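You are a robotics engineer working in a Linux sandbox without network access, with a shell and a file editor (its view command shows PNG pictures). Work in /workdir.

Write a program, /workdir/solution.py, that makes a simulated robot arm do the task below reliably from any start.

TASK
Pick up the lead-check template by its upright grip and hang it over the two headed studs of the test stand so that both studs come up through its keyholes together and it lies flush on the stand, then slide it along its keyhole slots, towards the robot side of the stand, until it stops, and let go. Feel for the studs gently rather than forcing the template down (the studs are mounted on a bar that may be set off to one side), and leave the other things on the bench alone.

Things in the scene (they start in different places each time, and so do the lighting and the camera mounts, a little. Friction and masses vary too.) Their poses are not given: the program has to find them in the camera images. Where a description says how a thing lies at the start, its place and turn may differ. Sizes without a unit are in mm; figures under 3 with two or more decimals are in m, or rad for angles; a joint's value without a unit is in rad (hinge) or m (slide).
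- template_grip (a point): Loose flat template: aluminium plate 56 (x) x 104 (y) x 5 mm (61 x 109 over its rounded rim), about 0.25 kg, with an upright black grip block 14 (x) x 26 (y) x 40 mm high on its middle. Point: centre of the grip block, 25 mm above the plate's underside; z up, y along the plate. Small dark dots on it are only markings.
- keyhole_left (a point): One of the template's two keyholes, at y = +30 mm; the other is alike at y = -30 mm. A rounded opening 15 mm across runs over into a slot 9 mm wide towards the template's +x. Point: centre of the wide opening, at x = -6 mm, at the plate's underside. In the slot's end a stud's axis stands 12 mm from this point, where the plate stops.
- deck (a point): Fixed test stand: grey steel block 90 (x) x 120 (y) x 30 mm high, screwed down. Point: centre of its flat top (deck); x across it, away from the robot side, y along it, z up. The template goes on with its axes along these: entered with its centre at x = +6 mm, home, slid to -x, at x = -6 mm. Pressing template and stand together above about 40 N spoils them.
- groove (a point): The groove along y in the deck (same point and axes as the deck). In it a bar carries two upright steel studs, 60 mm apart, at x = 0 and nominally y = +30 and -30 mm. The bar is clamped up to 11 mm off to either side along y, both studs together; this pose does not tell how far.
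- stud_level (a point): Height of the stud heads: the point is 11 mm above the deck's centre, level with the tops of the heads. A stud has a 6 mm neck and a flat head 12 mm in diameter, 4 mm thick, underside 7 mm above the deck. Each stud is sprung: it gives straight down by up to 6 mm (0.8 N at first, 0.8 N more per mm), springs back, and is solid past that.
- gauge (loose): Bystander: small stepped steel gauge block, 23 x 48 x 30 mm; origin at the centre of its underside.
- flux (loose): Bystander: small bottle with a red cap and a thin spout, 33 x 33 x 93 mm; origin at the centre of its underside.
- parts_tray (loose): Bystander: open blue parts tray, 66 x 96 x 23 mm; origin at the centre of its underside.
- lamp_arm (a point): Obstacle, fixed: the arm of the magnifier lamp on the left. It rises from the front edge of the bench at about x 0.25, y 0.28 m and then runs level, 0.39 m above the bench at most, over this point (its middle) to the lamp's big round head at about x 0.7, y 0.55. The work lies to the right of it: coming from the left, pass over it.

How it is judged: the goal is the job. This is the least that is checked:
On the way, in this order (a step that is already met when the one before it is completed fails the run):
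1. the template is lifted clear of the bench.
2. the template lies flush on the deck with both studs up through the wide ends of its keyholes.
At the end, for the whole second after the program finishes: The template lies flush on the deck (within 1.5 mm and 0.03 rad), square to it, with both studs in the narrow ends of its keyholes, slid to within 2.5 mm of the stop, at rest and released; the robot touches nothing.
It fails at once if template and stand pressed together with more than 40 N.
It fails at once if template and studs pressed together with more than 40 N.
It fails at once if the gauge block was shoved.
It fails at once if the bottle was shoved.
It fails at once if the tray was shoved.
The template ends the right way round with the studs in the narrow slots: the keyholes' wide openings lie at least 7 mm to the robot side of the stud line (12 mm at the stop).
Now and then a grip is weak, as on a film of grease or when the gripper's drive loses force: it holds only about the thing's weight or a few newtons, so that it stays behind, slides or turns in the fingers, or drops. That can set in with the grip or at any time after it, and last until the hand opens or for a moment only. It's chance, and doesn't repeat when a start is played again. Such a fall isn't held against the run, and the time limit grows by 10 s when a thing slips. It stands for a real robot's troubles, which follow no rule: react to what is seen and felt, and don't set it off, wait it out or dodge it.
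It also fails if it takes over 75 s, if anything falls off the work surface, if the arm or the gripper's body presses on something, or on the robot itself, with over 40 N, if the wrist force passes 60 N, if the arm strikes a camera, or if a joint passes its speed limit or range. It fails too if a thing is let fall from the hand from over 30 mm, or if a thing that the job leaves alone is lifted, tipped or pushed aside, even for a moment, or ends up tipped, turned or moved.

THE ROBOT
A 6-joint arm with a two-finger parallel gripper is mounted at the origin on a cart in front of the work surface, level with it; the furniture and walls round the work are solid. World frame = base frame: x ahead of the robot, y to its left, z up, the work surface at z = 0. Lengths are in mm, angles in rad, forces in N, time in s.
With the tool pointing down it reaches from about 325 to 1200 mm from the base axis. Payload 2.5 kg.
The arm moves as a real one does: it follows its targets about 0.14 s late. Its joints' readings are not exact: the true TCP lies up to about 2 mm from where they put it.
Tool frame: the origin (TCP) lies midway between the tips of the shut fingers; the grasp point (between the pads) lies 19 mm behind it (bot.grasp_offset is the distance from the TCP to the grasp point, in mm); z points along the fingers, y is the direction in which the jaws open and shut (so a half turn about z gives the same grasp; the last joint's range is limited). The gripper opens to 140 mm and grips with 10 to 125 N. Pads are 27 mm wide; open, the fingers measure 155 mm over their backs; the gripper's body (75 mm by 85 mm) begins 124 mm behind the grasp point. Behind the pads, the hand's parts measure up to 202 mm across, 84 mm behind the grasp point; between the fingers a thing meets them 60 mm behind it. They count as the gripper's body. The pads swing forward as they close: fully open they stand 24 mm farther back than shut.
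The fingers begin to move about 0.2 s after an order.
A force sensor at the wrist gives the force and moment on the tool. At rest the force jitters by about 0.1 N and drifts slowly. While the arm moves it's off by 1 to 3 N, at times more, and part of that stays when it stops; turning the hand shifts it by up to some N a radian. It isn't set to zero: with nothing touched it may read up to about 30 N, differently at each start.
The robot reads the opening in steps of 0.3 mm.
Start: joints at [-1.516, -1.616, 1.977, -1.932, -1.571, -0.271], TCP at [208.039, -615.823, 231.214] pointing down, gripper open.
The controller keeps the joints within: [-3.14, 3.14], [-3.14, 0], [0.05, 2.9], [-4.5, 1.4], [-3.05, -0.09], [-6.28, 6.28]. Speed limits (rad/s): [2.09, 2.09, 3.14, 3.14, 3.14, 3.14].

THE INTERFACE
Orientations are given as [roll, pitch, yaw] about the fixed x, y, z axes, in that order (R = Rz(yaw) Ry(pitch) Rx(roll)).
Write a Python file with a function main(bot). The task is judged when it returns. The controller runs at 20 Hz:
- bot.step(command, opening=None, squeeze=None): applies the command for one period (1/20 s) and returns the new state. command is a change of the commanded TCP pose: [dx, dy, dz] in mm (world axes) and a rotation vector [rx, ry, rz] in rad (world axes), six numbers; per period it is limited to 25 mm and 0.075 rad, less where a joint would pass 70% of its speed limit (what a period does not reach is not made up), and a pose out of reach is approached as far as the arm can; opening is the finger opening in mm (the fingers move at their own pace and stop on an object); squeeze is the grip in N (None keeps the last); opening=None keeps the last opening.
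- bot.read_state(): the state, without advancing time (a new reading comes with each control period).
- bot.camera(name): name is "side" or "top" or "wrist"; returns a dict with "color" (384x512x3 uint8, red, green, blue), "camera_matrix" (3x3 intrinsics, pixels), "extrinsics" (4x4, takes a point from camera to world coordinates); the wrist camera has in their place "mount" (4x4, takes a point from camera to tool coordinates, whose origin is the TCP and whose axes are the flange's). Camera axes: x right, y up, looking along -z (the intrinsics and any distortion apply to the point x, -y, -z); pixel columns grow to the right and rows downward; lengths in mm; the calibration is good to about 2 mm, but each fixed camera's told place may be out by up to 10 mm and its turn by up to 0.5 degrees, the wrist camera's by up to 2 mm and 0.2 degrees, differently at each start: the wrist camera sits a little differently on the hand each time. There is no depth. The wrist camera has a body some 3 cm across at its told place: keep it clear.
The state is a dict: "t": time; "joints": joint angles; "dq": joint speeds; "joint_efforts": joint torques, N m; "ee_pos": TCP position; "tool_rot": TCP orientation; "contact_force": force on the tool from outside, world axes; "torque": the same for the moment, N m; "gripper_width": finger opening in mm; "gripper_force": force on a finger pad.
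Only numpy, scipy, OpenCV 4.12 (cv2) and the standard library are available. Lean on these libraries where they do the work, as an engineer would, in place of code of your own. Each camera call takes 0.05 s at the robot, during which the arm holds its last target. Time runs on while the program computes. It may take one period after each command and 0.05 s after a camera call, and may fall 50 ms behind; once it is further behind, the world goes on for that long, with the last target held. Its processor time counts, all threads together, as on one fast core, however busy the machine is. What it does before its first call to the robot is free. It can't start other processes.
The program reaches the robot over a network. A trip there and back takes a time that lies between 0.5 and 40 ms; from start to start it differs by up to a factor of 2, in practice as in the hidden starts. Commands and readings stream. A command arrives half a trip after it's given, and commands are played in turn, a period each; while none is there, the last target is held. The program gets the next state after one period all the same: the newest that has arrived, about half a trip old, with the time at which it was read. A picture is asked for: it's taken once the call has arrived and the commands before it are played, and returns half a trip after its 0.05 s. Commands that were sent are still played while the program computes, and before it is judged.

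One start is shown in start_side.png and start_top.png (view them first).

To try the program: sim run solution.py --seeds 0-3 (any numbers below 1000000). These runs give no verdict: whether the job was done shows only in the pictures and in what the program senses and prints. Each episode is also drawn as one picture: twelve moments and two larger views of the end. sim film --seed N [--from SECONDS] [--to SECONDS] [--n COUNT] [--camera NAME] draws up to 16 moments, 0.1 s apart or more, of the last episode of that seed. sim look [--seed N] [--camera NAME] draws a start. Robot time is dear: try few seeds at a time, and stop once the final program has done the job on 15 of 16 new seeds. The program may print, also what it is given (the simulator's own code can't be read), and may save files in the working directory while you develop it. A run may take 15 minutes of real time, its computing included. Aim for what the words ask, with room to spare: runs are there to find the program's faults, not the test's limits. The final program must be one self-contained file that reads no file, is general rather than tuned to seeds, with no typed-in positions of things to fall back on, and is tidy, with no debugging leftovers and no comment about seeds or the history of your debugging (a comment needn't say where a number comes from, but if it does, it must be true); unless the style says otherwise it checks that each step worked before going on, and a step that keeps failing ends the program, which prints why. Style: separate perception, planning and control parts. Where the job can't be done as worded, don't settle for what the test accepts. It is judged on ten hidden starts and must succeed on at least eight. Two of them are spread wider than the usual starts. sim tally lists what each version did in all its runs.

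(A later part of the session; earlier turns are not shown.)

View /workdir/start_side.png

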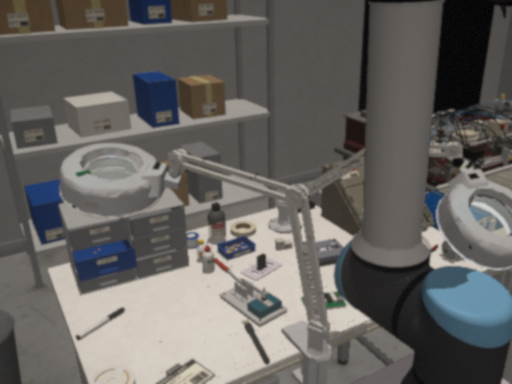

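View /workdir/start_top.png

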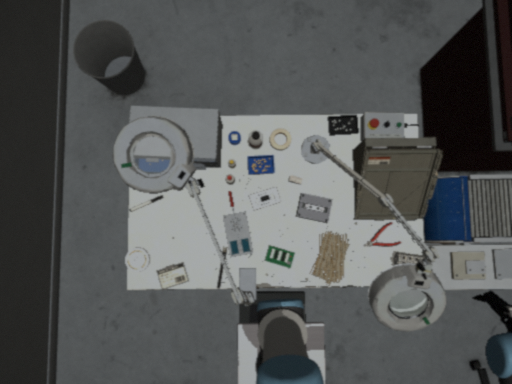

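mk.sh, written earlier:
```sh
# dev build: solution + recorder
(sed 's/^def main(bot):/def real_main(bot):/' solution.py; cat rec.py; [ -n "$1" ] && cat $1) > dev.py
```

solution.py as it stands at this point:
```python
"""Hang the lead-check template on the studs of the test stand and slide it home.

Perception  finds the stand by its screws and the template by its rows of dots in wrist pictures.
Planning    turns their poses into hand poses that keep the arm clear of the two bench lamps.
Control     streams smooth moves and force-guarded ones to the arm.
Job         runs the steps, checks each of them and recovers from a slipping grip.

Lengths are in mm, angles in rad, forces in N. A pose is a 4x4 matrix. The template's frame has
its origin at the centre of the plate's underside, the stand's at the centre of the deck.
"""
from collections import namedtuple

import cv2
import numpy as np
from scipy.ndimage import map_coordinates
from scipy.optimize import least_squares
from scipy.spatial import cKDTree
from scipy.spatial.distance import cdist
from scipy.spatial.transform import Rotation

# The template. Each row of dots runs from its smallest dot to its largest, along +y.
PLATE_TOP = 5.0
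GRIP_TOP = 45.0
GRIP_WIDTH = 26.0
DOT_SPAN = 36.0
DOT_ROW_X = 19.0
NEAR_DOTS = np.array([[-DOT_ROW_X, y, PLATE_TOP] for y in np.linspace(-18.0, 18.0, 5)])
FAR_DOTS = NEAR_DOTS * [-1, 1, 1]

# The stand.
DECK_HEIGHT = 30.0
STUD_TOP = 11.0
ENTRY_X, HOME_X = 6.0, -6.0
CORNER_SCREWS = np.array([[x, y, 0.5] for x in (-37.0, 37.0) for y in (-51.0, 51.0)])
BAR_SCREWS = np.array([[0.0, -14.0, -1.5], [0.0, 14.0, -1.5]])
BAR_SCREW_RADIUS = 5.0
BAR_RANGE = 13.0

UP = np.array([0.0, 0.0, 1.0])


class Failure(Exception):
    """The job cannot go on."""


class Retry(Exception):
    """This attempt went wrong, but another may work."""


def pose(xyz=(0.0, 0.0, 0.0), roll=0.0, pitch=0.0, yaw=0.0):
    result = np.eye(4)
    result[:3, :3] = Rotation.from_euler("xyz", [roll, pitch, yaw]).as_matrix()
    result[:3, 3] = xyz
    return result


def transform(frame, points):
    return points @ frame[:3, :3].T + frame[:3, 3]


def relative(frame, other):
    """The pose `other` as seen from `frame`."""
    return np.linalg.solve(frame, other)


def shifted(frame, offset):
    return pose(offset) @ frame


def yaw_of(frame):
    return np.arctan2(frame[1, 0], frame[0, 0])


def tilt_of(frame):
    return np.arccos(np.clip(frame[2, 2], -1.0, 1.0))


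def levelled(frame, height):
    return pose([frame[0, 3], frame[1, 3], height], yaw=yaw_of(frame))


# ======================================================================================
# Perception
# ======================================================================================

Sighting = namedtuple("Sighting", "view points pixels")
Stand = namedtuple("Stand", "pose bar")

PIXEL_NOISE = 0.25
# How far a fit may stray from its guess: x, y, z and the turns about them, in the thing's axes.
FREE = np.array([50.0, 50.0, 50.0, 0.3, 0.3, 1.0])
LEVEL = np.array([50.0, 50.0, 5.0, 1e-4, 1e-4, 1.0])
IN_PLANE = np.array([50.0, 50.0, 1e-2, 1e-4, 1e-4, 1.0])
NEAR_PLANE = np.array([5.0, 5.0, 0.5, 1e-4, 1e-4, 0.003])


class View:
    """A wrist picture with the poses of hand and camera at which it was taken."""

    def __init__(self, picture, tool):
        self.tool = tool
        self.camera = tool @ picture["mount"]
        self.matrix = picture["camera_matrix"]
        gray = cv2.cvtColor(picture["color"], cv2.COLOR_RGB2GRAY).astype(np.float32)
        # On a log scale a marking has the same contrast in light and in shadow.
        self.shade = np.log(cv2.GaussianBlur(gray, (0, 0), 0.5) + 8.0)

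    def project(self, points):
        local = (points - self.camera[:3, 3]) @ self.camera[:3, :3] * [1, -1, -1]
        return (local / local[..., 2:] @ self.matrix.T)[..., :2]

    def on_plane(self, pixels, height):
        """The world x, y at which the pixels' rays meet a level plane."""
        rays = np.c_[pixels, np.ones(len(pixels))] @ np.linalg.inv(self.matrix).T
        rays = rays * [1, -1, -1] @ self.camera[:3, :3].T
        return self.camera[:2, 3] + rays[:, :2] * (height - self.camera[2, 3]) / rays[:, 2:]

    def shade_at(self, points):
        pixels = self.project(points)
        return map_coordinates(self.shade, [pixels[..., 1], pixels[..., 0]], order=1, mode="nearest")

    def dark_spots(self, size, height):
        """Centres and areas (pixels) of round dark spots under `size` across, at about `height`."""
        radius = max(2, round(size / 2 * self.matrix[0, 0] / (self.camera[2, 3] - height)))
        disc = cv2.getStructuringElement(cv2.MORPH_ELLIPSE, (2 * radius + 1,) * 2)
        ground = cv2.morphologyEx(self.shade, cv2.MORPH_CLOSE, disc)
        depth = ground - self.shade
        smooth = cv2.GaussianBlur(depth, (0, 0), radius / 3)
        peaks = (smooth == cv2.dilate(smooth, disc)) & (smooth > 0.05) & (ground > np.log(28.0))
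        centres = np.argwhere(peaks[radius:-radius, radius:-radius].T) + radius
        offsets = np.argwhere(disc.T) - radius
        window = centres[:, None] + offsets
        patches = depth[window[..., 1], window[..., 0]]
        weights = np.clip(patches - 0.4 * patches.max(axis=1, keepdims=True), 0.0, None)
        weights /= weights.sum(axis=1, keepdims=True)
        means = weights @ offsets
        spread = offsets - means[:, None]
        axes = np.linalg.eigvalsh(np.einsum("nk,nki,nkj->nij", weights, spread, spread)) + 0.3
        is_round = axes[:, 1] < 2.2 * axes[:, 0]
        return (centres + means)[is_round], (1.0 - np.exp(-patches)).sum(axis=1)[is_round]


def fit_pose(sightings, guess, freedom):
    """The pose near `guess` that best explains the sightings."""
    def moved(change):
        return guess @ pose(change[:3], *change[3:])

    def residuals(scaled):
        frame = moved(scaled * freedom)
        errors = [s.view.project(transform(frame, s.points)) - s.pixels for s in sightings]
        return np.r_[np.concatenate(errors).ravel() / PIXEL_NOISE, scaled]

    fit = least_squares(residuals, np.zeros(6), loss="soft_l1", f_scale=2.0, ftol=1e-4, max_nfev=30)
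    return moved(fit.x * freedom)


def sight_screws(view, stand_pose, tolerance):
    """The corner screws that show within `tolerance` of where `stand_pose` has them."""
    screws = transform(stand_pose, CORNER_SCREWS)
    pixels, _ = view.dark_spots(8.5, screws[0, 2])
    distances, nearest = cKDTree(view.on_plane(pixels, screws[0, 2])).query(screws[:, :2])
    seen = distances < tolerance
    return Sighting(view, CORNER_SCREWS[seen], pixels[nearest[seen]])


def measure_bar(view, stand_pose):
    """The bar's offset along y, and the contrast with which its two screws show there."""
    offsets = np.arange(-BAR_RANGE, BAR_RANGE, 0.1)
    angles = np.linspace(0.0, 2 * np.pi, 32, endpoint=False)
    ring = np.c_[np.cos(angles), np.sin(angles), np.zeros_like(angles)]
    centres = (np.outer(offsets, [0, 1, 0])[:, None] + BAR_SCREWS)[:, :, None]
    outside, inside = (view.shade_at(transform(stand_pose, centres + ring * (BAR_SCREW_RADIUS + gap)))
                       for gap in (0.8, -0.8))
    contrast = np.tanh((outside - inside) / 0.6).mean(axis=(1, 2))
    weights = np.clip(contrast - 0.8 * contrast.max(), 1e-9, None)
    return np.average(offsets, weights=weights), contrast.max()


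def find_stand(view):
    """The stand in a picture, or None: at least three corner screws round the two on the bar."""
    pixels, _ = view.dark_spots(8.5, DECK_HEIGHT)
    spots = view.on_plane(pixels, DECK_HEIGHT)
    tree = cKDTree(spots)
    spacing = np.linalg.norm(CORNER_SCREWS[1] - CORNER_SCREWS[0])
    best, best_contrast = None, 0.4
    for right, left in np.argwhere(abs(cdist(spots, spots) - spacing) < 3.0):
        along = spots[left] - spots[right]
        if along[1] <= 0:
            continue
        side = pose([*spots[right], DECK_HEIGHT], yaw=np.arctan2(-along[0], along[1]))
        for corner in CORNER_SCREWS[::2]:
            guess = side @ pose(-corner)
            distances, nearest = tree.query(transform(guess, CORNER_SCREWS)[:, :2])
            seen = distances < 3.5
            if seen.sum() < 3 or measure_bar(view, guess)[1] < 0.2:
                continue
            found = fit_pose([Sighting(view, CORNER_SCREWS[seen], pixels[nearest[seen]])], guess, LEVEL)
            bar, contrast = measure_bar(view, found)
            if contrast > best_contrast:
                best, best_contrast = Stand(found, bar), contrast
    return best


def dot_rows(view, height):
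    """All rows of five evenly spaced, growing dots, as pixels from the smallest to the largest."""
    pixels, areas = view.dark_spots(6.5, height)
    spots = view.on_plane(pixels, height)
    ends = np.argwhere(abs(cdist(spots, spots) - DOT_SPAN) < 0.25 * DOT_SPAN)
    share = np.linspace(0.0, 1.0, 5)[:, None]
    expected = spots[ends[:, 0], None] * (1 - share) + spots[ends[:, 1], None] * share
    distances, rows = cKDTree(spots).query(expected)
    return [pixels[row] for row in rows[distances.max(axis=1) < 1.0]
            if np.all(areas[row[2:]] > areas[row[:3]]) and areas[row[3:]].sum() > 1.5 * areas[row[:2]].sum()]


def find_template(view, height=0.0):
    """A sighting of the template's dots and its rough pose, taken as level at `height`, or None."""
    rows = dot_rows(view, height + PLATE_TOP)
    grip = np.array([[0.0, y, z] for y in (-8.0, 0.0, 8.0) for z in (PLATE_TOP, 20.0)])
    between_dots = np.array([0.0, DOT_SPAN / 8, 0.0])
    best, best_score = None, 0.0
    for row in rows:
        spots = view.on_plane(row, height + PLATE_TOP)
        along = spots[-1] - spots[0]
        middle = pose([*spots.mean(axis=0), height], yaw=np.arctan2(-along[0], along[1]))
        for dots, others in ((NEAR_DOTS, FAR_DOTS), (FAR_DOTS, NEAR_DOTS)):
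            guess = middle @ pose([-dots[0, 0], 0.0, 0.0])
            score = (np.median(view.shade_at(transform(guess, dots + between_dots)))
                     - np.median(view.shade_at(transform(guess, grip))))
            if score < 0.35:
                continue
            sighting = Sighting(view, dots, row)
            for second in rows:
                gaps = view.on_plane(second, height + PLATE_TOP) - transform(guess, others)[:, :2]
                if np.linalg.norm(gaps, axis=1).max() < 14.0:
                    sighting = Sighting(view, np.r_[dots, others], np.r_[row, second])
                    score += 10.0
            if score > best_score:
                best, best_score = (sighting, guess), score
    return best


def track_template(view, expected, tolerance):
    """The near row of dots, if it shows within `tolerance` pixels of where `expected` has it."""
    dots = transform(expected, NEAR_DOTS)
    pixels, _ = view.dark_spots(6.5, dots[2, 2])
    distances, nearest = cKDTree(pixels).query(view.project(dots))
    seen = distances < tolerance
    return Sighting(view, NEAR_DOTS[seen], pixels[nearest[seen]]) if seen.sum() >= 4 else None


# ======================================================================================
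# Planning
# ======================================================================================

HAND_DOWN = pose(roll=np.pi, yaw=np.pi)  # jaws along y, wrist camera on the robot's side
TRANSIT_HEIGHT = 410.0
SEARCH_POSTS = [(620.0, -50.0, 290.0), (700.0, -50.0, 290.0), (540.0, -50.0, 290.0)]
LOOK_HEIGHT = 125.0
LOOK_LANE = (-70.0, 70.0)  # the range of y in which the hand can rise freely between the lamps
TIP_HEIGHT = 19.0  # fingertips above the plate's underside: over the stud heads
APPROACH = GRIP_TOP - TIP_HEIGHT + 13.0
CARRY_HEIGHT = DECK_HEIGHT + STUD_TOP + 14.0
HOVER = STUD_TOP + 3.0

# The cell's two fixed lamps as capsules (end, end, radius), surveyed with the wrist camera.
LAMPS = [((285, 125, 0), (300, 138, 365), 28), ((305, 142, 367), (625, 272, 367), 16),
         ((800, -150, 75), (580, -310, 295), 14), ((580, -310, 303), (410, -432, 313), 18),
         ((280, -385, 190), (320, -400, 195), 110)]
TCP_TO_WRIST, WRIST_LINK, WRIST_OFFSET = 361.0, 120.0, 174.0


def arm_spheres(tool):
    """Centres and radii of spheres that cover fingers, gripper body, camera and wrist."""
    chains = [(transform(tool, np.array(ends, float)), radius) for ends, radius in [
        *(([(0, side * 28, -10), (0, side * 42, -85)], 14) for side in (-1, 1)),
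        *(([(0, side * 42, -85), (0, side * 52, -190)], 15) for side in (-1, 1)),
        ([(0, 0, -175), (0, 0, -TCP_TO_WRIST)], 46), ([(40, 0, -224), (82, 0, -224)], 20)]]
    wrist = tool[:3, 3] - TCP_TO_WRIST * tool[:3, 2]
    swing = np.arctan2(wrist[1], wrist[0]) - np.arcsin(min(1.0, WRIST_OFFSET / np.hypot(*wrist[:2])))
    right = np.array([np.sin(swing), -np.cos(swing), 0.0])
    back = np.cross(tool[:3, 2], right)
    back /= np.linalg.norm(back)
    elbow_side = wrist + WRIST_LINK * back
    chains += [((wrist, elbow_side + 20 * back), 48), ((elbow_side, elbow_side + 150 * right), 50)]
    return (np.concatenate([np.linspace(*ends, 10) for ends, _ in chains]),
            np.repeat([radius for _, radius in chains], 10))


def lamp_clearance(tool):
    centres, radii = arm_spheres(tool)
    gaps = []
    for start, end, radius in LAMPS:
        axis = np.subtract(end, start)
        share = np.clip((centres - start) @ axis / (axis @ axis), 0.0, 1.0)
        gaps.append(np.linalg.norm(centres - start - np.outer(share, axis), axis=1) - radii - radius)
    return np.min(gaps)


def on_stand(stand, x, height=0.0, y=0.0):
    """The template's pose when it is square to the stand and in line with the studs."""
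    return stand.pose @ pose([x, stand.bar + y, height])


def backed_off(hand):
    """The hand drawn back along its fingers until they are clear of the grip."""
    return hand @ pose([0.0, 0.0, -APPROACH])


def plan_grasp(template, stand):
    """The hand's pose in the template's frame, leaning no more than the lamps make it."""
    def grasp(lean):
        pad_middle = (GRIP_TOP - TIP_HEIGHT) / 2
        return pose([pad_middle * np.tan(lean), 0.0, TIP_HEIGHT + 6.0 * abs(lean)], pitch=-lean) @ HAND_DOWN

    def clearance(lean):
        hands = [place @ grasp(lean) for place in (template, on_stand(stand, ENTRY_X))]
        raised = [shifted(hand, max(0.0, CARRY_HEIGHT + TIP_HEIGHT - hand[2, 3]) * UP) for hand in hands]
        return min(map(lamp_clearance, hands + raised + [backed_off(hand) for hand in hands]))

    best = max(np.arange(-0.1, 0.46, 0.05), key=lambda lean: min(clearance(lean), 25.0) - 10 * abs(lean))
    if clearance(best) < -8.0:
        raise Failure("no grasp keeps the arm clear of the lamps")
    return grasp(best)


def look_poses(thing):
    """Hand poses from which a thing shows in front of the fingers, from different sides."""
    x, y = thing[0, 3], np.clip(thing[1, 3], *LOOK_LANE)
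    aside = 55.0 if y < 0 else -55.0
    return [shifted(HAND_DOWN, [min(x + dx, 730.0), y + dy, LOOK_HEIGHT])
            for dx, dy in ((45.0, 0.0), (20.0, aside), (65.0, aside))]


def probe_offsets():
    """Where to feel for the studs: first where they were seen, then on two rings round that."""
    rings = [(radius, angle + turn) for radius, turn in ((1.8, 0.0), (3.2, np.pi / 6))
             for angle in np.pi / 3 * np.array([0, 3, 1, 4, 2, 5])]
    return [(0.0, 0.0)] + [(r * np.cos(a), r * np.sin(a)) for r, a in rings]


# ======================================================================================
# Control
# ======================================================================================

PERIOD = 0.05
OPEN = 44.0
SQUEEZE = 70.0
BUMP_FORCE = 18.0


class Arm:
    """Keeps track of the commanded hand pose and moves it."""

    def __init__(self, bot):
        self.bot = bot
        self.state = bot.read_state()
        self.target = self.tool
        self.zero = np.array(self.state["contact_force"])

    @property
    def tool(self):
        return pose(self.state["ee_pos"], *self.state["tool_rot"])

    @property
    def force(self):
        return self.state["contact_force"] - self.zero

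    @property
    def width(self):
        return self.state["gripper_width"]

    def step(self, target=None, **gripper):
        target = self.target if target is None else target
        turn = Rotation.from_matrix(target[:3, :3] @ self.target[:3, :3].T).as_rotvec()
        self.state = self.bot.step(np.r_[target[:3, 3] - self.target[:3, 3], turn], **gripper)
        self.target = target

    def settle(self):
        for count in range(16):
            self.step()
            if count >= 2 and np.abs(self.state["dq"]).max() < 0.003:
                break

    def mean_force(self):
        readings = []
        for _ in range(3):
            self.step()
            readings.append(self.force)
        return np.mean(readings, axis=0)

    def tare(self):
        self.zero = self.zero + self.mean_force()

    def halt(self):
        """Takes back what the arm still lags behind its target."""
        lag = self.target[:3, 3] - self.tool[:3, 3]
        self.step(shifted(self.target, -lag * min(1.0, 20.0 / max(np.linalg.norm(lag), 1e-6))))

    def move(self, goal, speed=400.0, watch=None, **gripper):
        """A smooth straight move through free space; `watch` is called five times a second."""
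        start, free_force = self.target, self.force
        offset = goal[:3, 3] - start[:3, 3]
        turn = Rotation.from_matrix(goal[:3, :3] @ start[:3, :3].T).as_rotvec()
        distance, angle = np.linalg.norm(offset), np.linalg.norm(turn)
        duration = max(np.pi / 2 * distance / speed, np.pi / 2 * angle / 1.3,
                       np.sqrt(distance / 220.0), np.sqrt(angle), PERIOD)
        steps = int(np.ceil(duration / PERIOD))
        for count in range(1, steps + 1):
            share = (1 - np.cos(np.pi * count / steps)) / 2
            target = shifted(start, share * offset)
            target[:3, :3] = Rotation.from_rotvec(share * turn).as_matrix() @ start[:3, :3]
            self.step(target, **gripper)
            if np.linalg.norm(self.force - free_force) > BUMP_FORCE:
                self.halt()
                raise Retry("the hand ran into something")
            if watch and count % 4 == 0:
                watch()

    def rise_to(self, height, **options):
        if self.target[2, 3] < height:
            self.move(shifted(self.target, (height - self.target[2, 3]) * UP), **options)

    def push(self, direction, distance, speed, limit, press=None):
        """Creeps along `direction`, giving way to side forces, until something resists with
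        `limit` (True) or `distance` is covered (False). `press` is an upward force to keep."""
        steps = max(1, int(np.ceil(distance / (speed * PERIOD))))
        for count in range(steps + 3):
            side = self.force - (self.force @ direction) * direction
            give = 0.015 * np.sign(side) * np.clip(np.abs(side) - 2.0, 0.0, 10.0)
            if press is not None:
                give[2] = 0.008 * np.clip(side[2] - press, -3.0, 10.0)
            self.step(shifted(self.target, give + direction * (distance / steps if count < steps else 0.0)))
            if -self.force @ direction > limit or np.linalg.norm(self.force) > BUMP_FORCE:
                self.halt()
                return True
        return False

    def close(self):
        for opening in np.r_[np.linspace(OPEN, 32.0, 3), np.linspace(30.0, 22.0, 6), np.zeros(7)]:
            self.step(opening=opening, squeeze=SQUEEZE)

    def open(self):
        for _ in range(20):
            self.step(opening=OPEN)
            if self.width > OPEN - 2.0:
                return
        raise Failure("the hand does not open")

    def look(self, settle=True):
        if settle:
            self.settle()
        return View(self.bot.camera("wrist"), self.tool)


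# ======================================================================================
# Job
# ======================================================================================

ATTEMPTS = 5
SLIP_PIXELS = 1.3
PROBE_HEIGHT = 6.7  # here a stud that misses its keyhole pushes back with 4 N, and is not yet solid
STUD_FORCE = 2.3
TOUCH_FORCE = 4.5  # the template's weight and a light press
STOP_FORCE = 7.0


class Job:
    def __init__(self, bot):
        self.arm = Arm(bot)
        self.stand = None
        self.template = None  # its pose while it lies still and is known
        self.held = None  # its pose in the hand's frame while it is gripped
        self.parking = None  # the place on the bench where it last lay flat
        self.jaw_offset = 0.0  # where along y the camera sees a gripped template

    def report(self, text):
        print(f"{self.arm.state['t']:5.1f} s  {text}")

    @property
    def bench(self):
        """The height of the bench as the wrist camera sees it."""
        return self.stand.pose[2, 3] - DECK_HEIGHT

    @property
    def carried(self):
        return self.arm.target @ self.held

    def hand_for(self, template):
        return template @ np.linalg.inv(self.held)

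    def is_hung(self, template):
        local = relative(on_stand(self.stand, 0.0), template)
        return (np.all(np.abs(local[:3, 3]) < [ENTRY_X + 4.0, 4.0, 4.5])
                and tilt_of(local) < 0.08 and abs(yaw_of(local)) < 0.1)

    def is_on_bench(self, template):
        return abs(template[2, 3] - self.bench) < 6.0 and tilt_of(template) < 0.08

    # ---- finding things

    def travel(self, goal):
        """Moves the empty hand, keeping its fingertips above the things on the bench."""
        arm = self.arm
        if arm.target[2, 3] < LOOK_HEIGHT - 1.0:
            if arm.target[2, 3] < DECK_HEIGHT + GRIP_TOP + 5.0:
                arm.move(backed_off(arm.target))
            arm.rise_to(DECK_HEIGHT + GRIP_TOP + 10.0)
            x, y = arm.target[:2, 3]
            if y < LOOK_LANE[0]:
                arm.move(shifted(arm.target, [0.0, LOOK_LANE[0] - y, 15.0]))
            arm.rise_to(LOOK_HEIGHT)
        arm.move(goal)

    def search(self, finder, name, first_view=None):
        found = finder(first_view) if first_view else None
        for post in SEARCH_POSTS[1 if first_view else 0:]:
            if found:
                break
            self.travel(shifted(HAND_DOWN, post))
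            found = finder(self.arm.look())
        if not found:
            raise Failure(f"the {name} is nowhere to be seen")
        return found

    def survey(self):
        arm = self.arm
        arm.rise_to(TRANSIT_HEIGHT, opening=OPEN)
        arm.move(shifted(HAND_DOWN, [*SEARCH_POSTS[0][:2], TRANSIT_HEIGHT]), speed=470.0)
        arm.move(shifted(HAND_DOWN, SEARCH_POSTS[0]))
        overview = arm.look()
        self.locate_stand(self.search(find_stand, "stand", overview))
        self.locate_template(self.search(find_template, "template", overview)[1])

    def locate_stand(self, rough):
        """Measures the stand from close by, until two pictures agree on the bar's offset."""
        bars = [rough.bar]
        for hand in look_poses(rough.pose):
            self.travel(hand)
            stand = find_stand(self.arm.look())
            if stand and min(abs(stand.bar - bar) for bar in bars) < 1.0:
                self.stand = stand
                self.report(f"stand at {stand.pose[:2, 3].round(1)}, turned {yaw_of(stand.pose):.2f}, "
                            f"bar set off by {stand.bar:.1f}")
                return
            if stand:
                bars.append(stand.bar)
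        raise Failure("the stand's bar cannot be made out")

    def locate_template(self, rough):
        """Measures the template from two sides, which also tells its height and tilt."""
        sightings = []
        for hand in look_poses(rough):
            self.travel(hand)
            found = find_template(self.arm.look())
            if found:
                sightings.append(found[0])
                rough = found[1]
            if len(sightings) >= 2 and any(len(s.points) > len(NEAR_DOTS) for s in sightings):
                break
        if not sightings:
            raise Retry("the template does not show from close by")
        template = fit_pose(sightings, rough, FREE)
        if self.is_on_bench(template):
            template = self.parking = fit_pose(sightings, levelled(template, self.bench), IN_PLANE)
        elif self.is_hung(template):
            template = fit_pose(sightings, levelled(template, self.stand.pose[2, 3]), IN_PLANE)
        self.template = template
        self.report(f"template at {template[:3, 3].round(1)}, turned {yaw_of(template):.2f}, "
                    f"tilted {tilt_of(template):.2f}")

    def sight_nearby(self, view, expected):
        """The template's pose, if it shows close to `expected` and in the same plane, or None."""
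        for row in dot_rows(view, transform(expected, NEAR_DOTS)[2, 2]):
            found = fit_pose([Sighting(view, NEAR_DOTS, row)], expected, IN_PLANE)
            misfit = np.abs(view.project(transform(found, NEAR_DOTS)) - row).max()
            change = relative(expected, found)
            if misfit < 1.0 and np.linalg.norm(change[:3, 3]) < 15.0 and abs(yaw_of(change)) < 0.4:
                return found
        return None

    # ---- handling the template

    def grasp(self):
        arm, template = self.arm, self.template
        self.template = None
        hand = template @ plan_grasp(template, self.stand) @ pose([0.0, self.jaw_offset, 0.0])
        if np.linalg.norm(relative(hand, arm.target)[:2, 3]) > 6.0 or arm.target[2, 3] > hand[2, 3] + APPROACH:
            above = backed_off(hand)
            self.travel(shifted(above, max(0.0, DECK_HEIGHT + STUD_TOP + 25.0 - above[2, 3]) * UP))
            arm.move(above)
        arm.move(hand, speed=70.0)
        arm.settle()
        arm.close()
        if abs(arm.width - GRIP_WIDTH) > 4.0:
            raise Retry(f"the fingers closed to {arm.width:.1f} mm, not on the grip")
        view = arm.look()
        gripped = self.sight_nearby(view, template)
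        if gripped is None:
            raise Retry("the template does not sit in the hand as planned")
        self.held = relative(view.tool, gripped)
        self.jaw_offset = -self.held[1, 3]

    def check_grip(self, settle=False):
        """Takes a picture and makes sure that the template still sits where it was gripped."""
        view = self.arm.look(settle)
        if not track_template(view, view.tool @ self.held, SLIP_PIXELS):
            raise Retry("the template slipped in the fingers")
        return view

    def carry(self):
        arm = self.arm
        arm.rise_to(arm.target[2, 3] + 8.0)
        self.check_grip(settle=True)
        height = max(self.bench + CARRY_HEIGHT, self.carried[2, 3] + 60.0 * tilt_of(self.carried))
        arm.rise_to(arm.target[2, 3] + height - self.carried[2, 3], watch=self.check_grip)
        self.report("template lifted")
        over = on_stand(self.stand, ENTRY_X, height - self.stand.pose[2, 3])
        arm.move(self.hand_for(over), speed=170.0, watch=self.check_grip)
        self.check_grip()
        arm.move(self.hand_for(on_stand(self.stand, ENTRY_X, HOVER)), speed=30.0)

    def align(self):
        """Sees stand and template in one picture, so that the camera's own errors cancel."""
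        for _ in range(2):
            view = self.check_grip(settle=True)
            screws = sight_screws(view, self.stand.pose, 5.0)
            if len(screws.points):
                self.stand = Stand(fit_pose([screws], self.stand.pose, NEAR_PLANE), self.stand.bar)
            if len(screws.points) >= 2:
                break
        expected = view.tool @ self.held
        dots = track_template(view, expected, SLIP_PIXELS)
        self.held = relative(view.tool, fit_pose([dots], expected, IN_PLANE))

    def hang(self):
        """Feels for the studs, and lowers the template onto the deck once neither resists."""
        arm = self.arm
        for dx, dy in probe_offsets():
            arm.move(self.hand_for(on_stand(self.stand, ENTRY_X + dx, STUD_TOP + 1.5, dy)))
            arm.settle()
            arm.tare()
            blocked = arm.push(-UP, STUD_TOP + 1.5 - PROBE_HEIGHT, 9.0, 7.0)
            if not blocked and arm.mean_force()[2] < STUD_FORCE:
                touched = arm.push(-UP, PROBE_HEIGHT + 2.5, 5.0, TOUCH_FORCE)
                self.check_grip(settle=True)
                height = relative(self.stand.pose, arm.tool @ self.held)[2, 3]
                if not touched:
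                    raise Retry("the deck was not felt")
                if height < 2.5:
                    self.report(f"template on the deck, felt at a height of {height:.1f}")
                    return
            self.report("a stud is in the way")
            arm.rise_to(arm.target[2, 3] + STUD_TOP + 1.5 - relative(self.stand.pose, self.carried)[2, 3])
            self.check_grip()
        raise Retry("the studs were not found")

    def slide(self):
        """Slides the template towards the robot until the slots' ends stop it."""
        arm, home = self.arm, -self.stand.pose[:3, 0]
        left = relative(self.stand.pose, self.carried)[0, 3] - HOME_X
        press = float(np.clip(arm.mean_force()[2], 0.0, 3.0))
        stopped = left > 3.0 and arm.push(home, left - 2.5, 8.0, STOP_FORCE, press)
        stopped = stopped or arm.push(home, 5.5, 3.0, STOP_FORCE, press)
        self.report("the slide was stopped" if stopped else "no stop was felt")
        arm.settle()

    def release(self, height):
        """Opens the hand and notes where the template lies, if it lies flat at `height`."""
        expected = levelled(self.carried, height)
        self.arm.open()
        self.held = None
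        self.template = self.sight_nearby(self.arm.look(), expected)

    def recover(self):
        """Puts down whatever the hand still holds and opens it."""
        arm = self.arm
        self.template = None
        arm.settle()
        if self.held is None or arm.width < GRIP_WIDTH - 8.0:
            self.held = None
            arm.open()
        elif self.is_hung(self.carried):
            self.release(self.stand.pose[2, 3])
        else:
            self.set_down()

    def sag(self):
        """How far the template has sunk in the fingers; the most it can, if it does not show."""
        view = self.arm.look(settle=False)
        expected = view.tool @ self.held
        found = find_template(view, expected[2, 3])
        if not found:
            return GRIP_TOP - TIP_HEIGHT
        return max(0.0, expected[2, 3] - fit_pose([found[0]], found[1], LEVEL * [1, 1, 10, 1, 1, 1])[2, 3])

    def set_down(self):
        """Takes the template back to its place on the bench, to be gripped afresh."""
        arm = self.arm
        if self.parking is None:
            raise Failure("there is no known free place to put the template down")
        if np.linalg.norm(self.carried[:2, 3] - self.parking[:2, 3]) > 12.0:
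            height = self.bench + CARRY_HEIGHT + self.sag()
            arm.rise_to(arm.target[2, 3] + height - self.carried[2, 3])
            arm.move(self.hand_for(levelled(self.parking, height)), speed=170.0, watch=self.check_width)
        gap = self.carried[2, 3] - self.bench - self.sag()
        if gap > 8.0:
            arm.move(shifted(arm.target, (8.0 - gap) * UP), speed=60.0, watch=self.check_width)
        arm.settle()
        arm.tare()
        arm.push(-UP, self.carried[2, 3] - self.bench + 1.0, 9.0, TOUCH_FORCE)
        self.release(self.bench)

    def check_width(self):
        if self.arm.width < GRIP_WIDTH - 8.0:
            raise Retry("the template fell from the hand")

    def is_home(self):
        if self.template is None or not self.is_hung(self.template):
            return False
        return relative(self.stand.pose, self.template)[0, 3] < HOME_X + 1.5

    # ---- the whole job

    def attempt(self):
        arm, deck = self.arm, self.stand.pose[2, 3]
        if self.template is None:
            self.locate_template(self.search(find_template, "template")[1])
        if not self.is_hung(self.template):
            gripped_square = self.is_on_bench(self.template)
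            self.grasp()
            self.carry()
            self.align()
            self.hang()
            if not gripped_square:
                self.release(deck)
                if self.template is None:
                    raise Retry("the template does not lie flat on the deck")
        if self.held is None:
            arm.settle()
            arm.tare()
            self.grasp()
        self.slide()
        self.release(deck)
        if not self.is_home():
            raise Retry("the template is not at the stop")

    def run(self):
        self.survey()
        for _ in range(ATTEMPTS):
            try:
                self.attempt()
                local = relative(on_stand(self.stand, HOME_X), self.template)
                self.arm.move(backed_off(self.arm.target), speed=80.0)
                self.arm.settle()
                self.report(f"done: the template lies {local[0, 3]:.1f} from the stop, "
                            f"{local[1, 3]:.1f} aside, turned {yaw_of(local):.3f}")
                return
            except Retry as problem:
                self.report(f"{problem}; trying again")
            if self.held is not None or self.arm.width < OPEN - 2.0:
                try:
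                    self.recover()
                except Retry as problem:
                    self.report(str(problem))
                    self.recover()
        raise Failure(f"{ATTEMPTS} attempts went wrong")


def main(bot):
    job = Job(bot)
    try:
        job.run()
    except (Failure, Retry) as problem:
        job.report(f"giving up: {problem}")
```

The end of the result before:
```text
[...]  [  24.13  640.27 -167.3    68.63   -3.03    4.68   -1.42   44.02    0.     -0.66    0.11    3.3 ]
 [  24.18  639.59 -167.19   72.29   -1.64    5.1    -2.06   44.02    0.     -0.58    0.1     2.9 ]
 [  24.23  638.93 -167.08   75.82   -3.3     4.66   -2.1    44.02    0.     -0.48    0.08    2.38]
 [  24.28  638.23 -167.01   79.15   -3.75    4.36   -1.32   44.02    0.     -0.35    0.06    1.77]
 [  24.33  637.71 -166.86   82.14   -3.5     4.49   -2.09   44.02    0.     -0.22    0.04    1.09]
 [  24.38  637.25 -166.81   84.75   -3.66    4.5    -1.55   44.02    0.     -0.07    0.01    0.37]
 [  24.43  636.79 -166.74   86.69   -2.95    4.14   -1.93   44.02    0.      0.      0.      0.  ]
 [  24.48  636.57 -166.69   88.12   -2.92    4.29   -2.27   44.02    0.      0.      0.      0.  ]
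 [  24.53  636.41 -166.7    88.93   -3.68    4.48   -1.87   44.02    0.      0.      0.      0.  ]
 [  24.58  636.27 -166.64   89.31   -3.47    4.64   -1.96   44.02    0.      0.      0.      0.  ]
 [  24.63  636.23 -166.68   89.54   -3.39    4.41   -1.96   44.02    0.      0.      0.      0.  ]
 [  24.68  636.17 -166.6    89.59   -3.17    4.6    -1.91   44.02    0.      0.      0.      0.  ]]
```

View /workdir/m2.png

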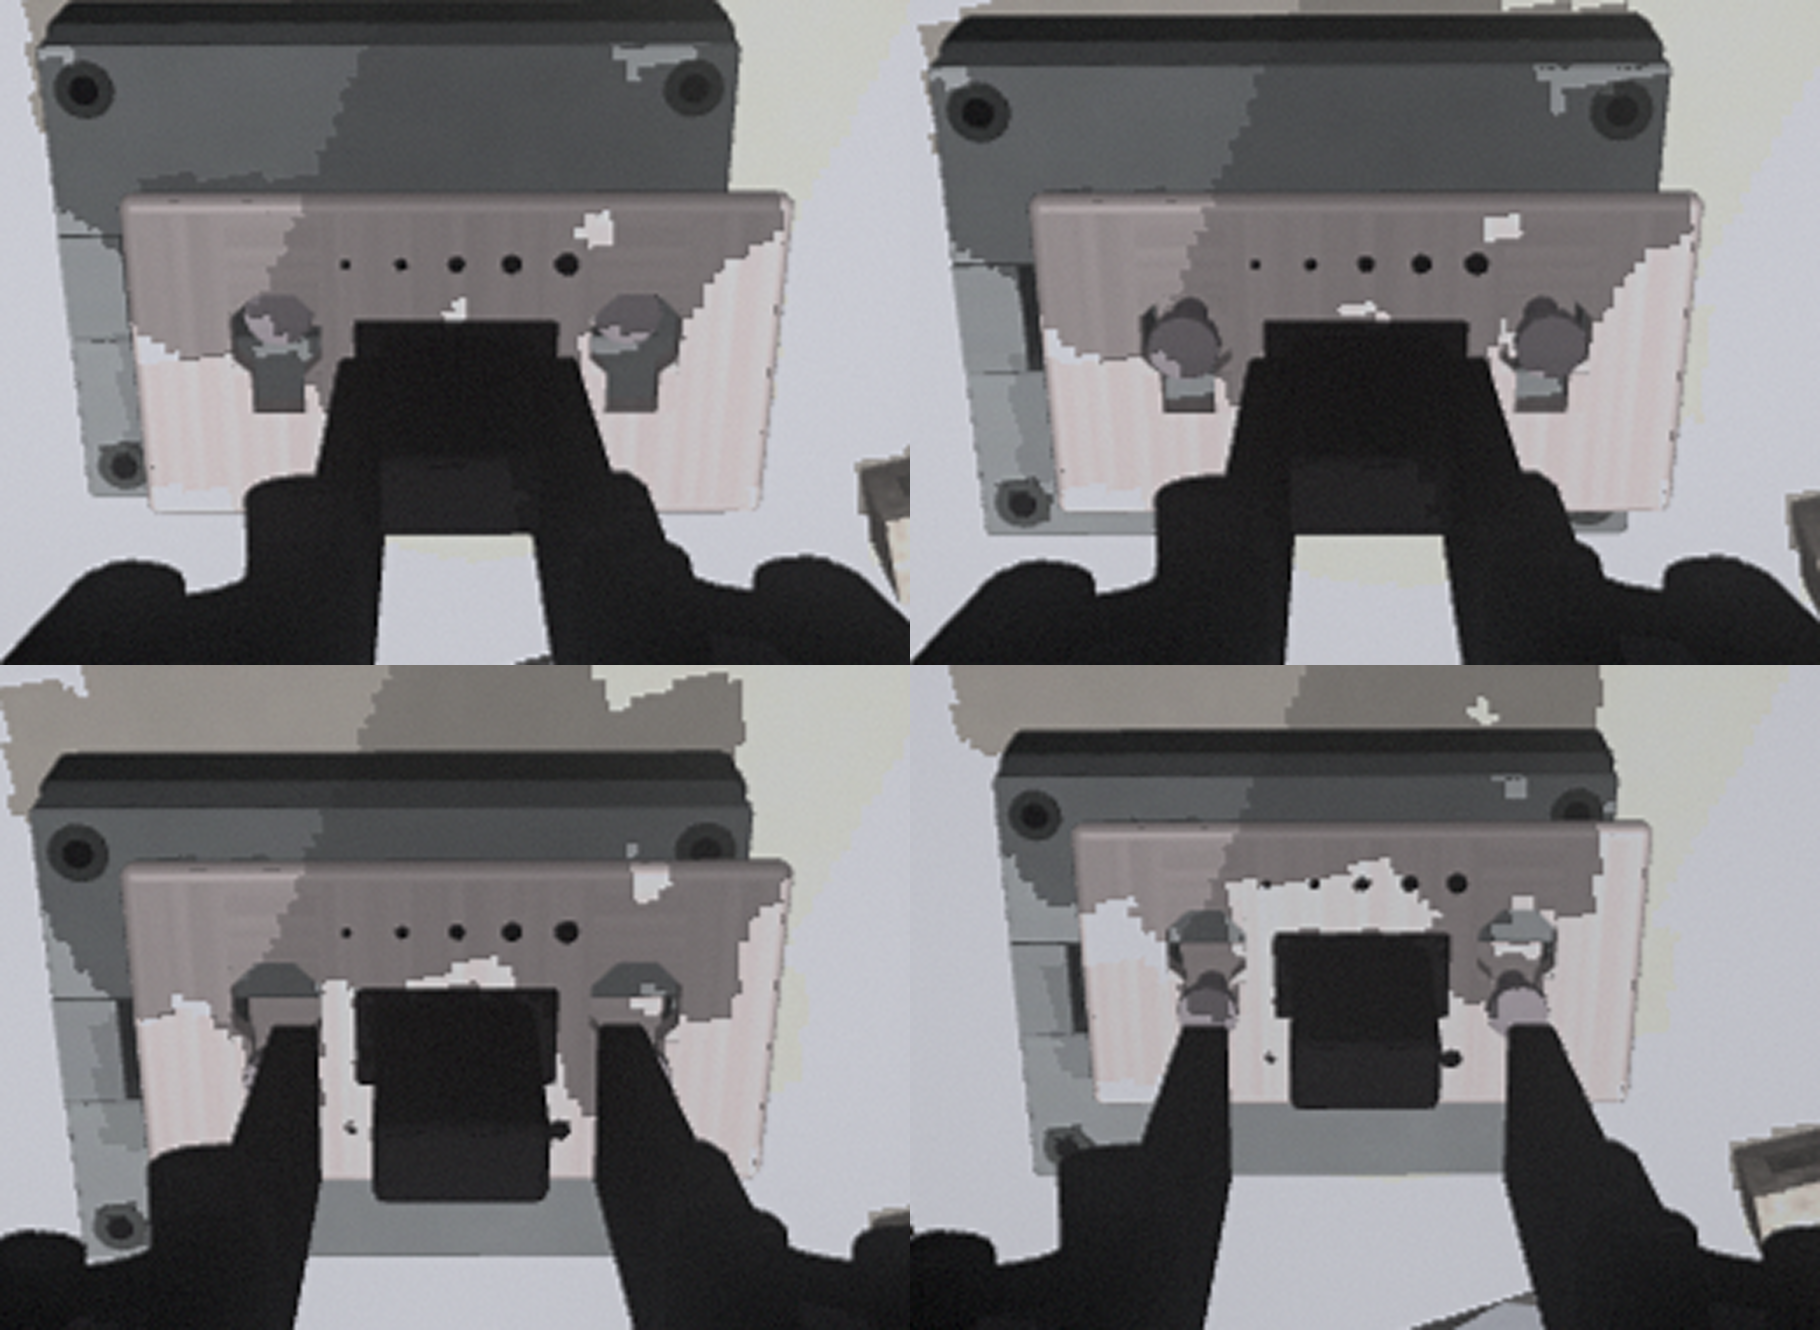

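```bash
cd /workdir; sed -i 's/abs(arm.width - GRIP_WIDTH) > 4.0/abs(arm.width - GRIP_WIDTH) > 6.0/' solution.py; sh mk.sh; sim run dev.py --seeds 102,20,23,74 2>&1 || true
```

```text
seed 102: ran (67.9 s)
  peaks (forces smoothed over 0.04 s; joint_speed as a share of its limit): {'wrist_N': 9.54, 'joint_speed': 0.67}
  printed:
      6.0 s  stand at [ 660.3 -202.2], turned 0.03, bar set off by 9.5
      9.0 s  template at [ 5.717e+02 -4.360e+01  3.000e-01], turned -0.25, tilted 0.00
     13.8 s  template lifted
     20.5 s  template on the deck, felt at a height of -0.4
     23.3 s  the slide was stopped
     24.0 s  the template is not at the stop; trying again
     30.6 s  template at [ 654.  -193.    30.8], turned 0.03, tilted 0.00
     34.2 s  the template does not sit in the hand as planned; trying again
     41.1 s  template at [ 654.  -193.1   30.8], turned 0.03, tilted 0.00
     44.7 s  the template does not sit in the hand as planned; trying again
     51.7 s  template at [ 653.9 -193.1   30.8], turned 0.03, tilted 0.00
     55.3 s  the template does not sit in the hand as planned; trying again
     62.2 s  template at [ 654.  -193.2   30.8], turned 0.03, tilted 0.00
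     65.9 s  the template does not sit in the hand as planned; trying again
     66.5 s  giving up: 5 attempts went wrong
    rec/81.56_-4.48.pk
seed 20: ran (25.91 s, 0.07 s of it while the program computed)
  peaks (forces smoothed over 0.04 s; joint_speed as a share of its limit): {'wrist_N': 9.44, 'joint_speed': 0.67}
  printed:
      6.0 s  stand at [544.8 -12.1], turned 0.24, bar set off by -9.9
      8.0 s  template at [ 598.1 -160.4    1.6], turned 0.00, tilted 0.00
     12.8 s  template lifted
     19.4 s  template on the deck, felt at a height of -0.4
     22.5 s  the slide was stopped
     24.5 s  done: the template lies -0.1 from the stop, 0.1 aside, turned -0.002
    rec/81.56_-4.48.pk
seed 23: ran (26.37 s)
  peaks (forces smoothed over 0.04 s; joint_speed as a share of its limit): {'wrist_N': 9.11, 'joint_speed': 0.67}
  printed:
      5.9 s  stand at [ 579.4 -159.7], turned -0.15, bar set off by -4.2
      8.2 s  template at [638.8  31.    3.3], turned -0.19, tilted 0.00
     12.7 s  template lifted
     19.8 s  template on the deck, felt at a height of 0.3
     22.9 s  the slide was stopped
     25.0 s  done: the template lies -0.0 from the stop, 0.0 aside, turned -0.001
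    rec/81.56_-4.47.pk
seed 74: ran (26.46 s)
  peaks (forces smoothed over 0.04 s; joint_speed as a share of its limit): {'wrist_N': 9.23, 'joint_speed': 0.67}
  printed:
      5.9 s  stand at [544.3  22.6], turned 0.12, bar set off by 6.4
      8.1 s  template at [ 6.504e+02 -1.598e+02 -2.000e-01], turned 0.28, tilted 0.00
     12.9 s  template lifted
     20.2 s  template on the deck, felt at a height of -0.5
     23.1 s  the slide was stopped
     25.1 s  done: the template lies 0.1 from the stop, 0.0 aside, turned -0.002
    rec/81.56_-4.48.pk
seed 20 drawn, picture: /workdir/pics/film_9_20.png
seed 23 drawn, picture: /workdir/pics/film_9_23.png
seed 74 drawn, picture: /workdir/pics/film_9_74.png
seed 102 drawn, picture: /workdir/pics/film_9_102.png
4 run
```

```bash
cd /workdir; sed -i "s|n=f\"rec/.*\.pk\";print|n='rec/%.1f_%.1f.pk'%tuple(f[:2]);print|" rec.py; sim film --seed 102 --from 20 --to 35 --n 9 --camera wrist
```

```text
picture: /workdir/pics/part_0_102.png
```

View /workdir/pics/part_0_102.png

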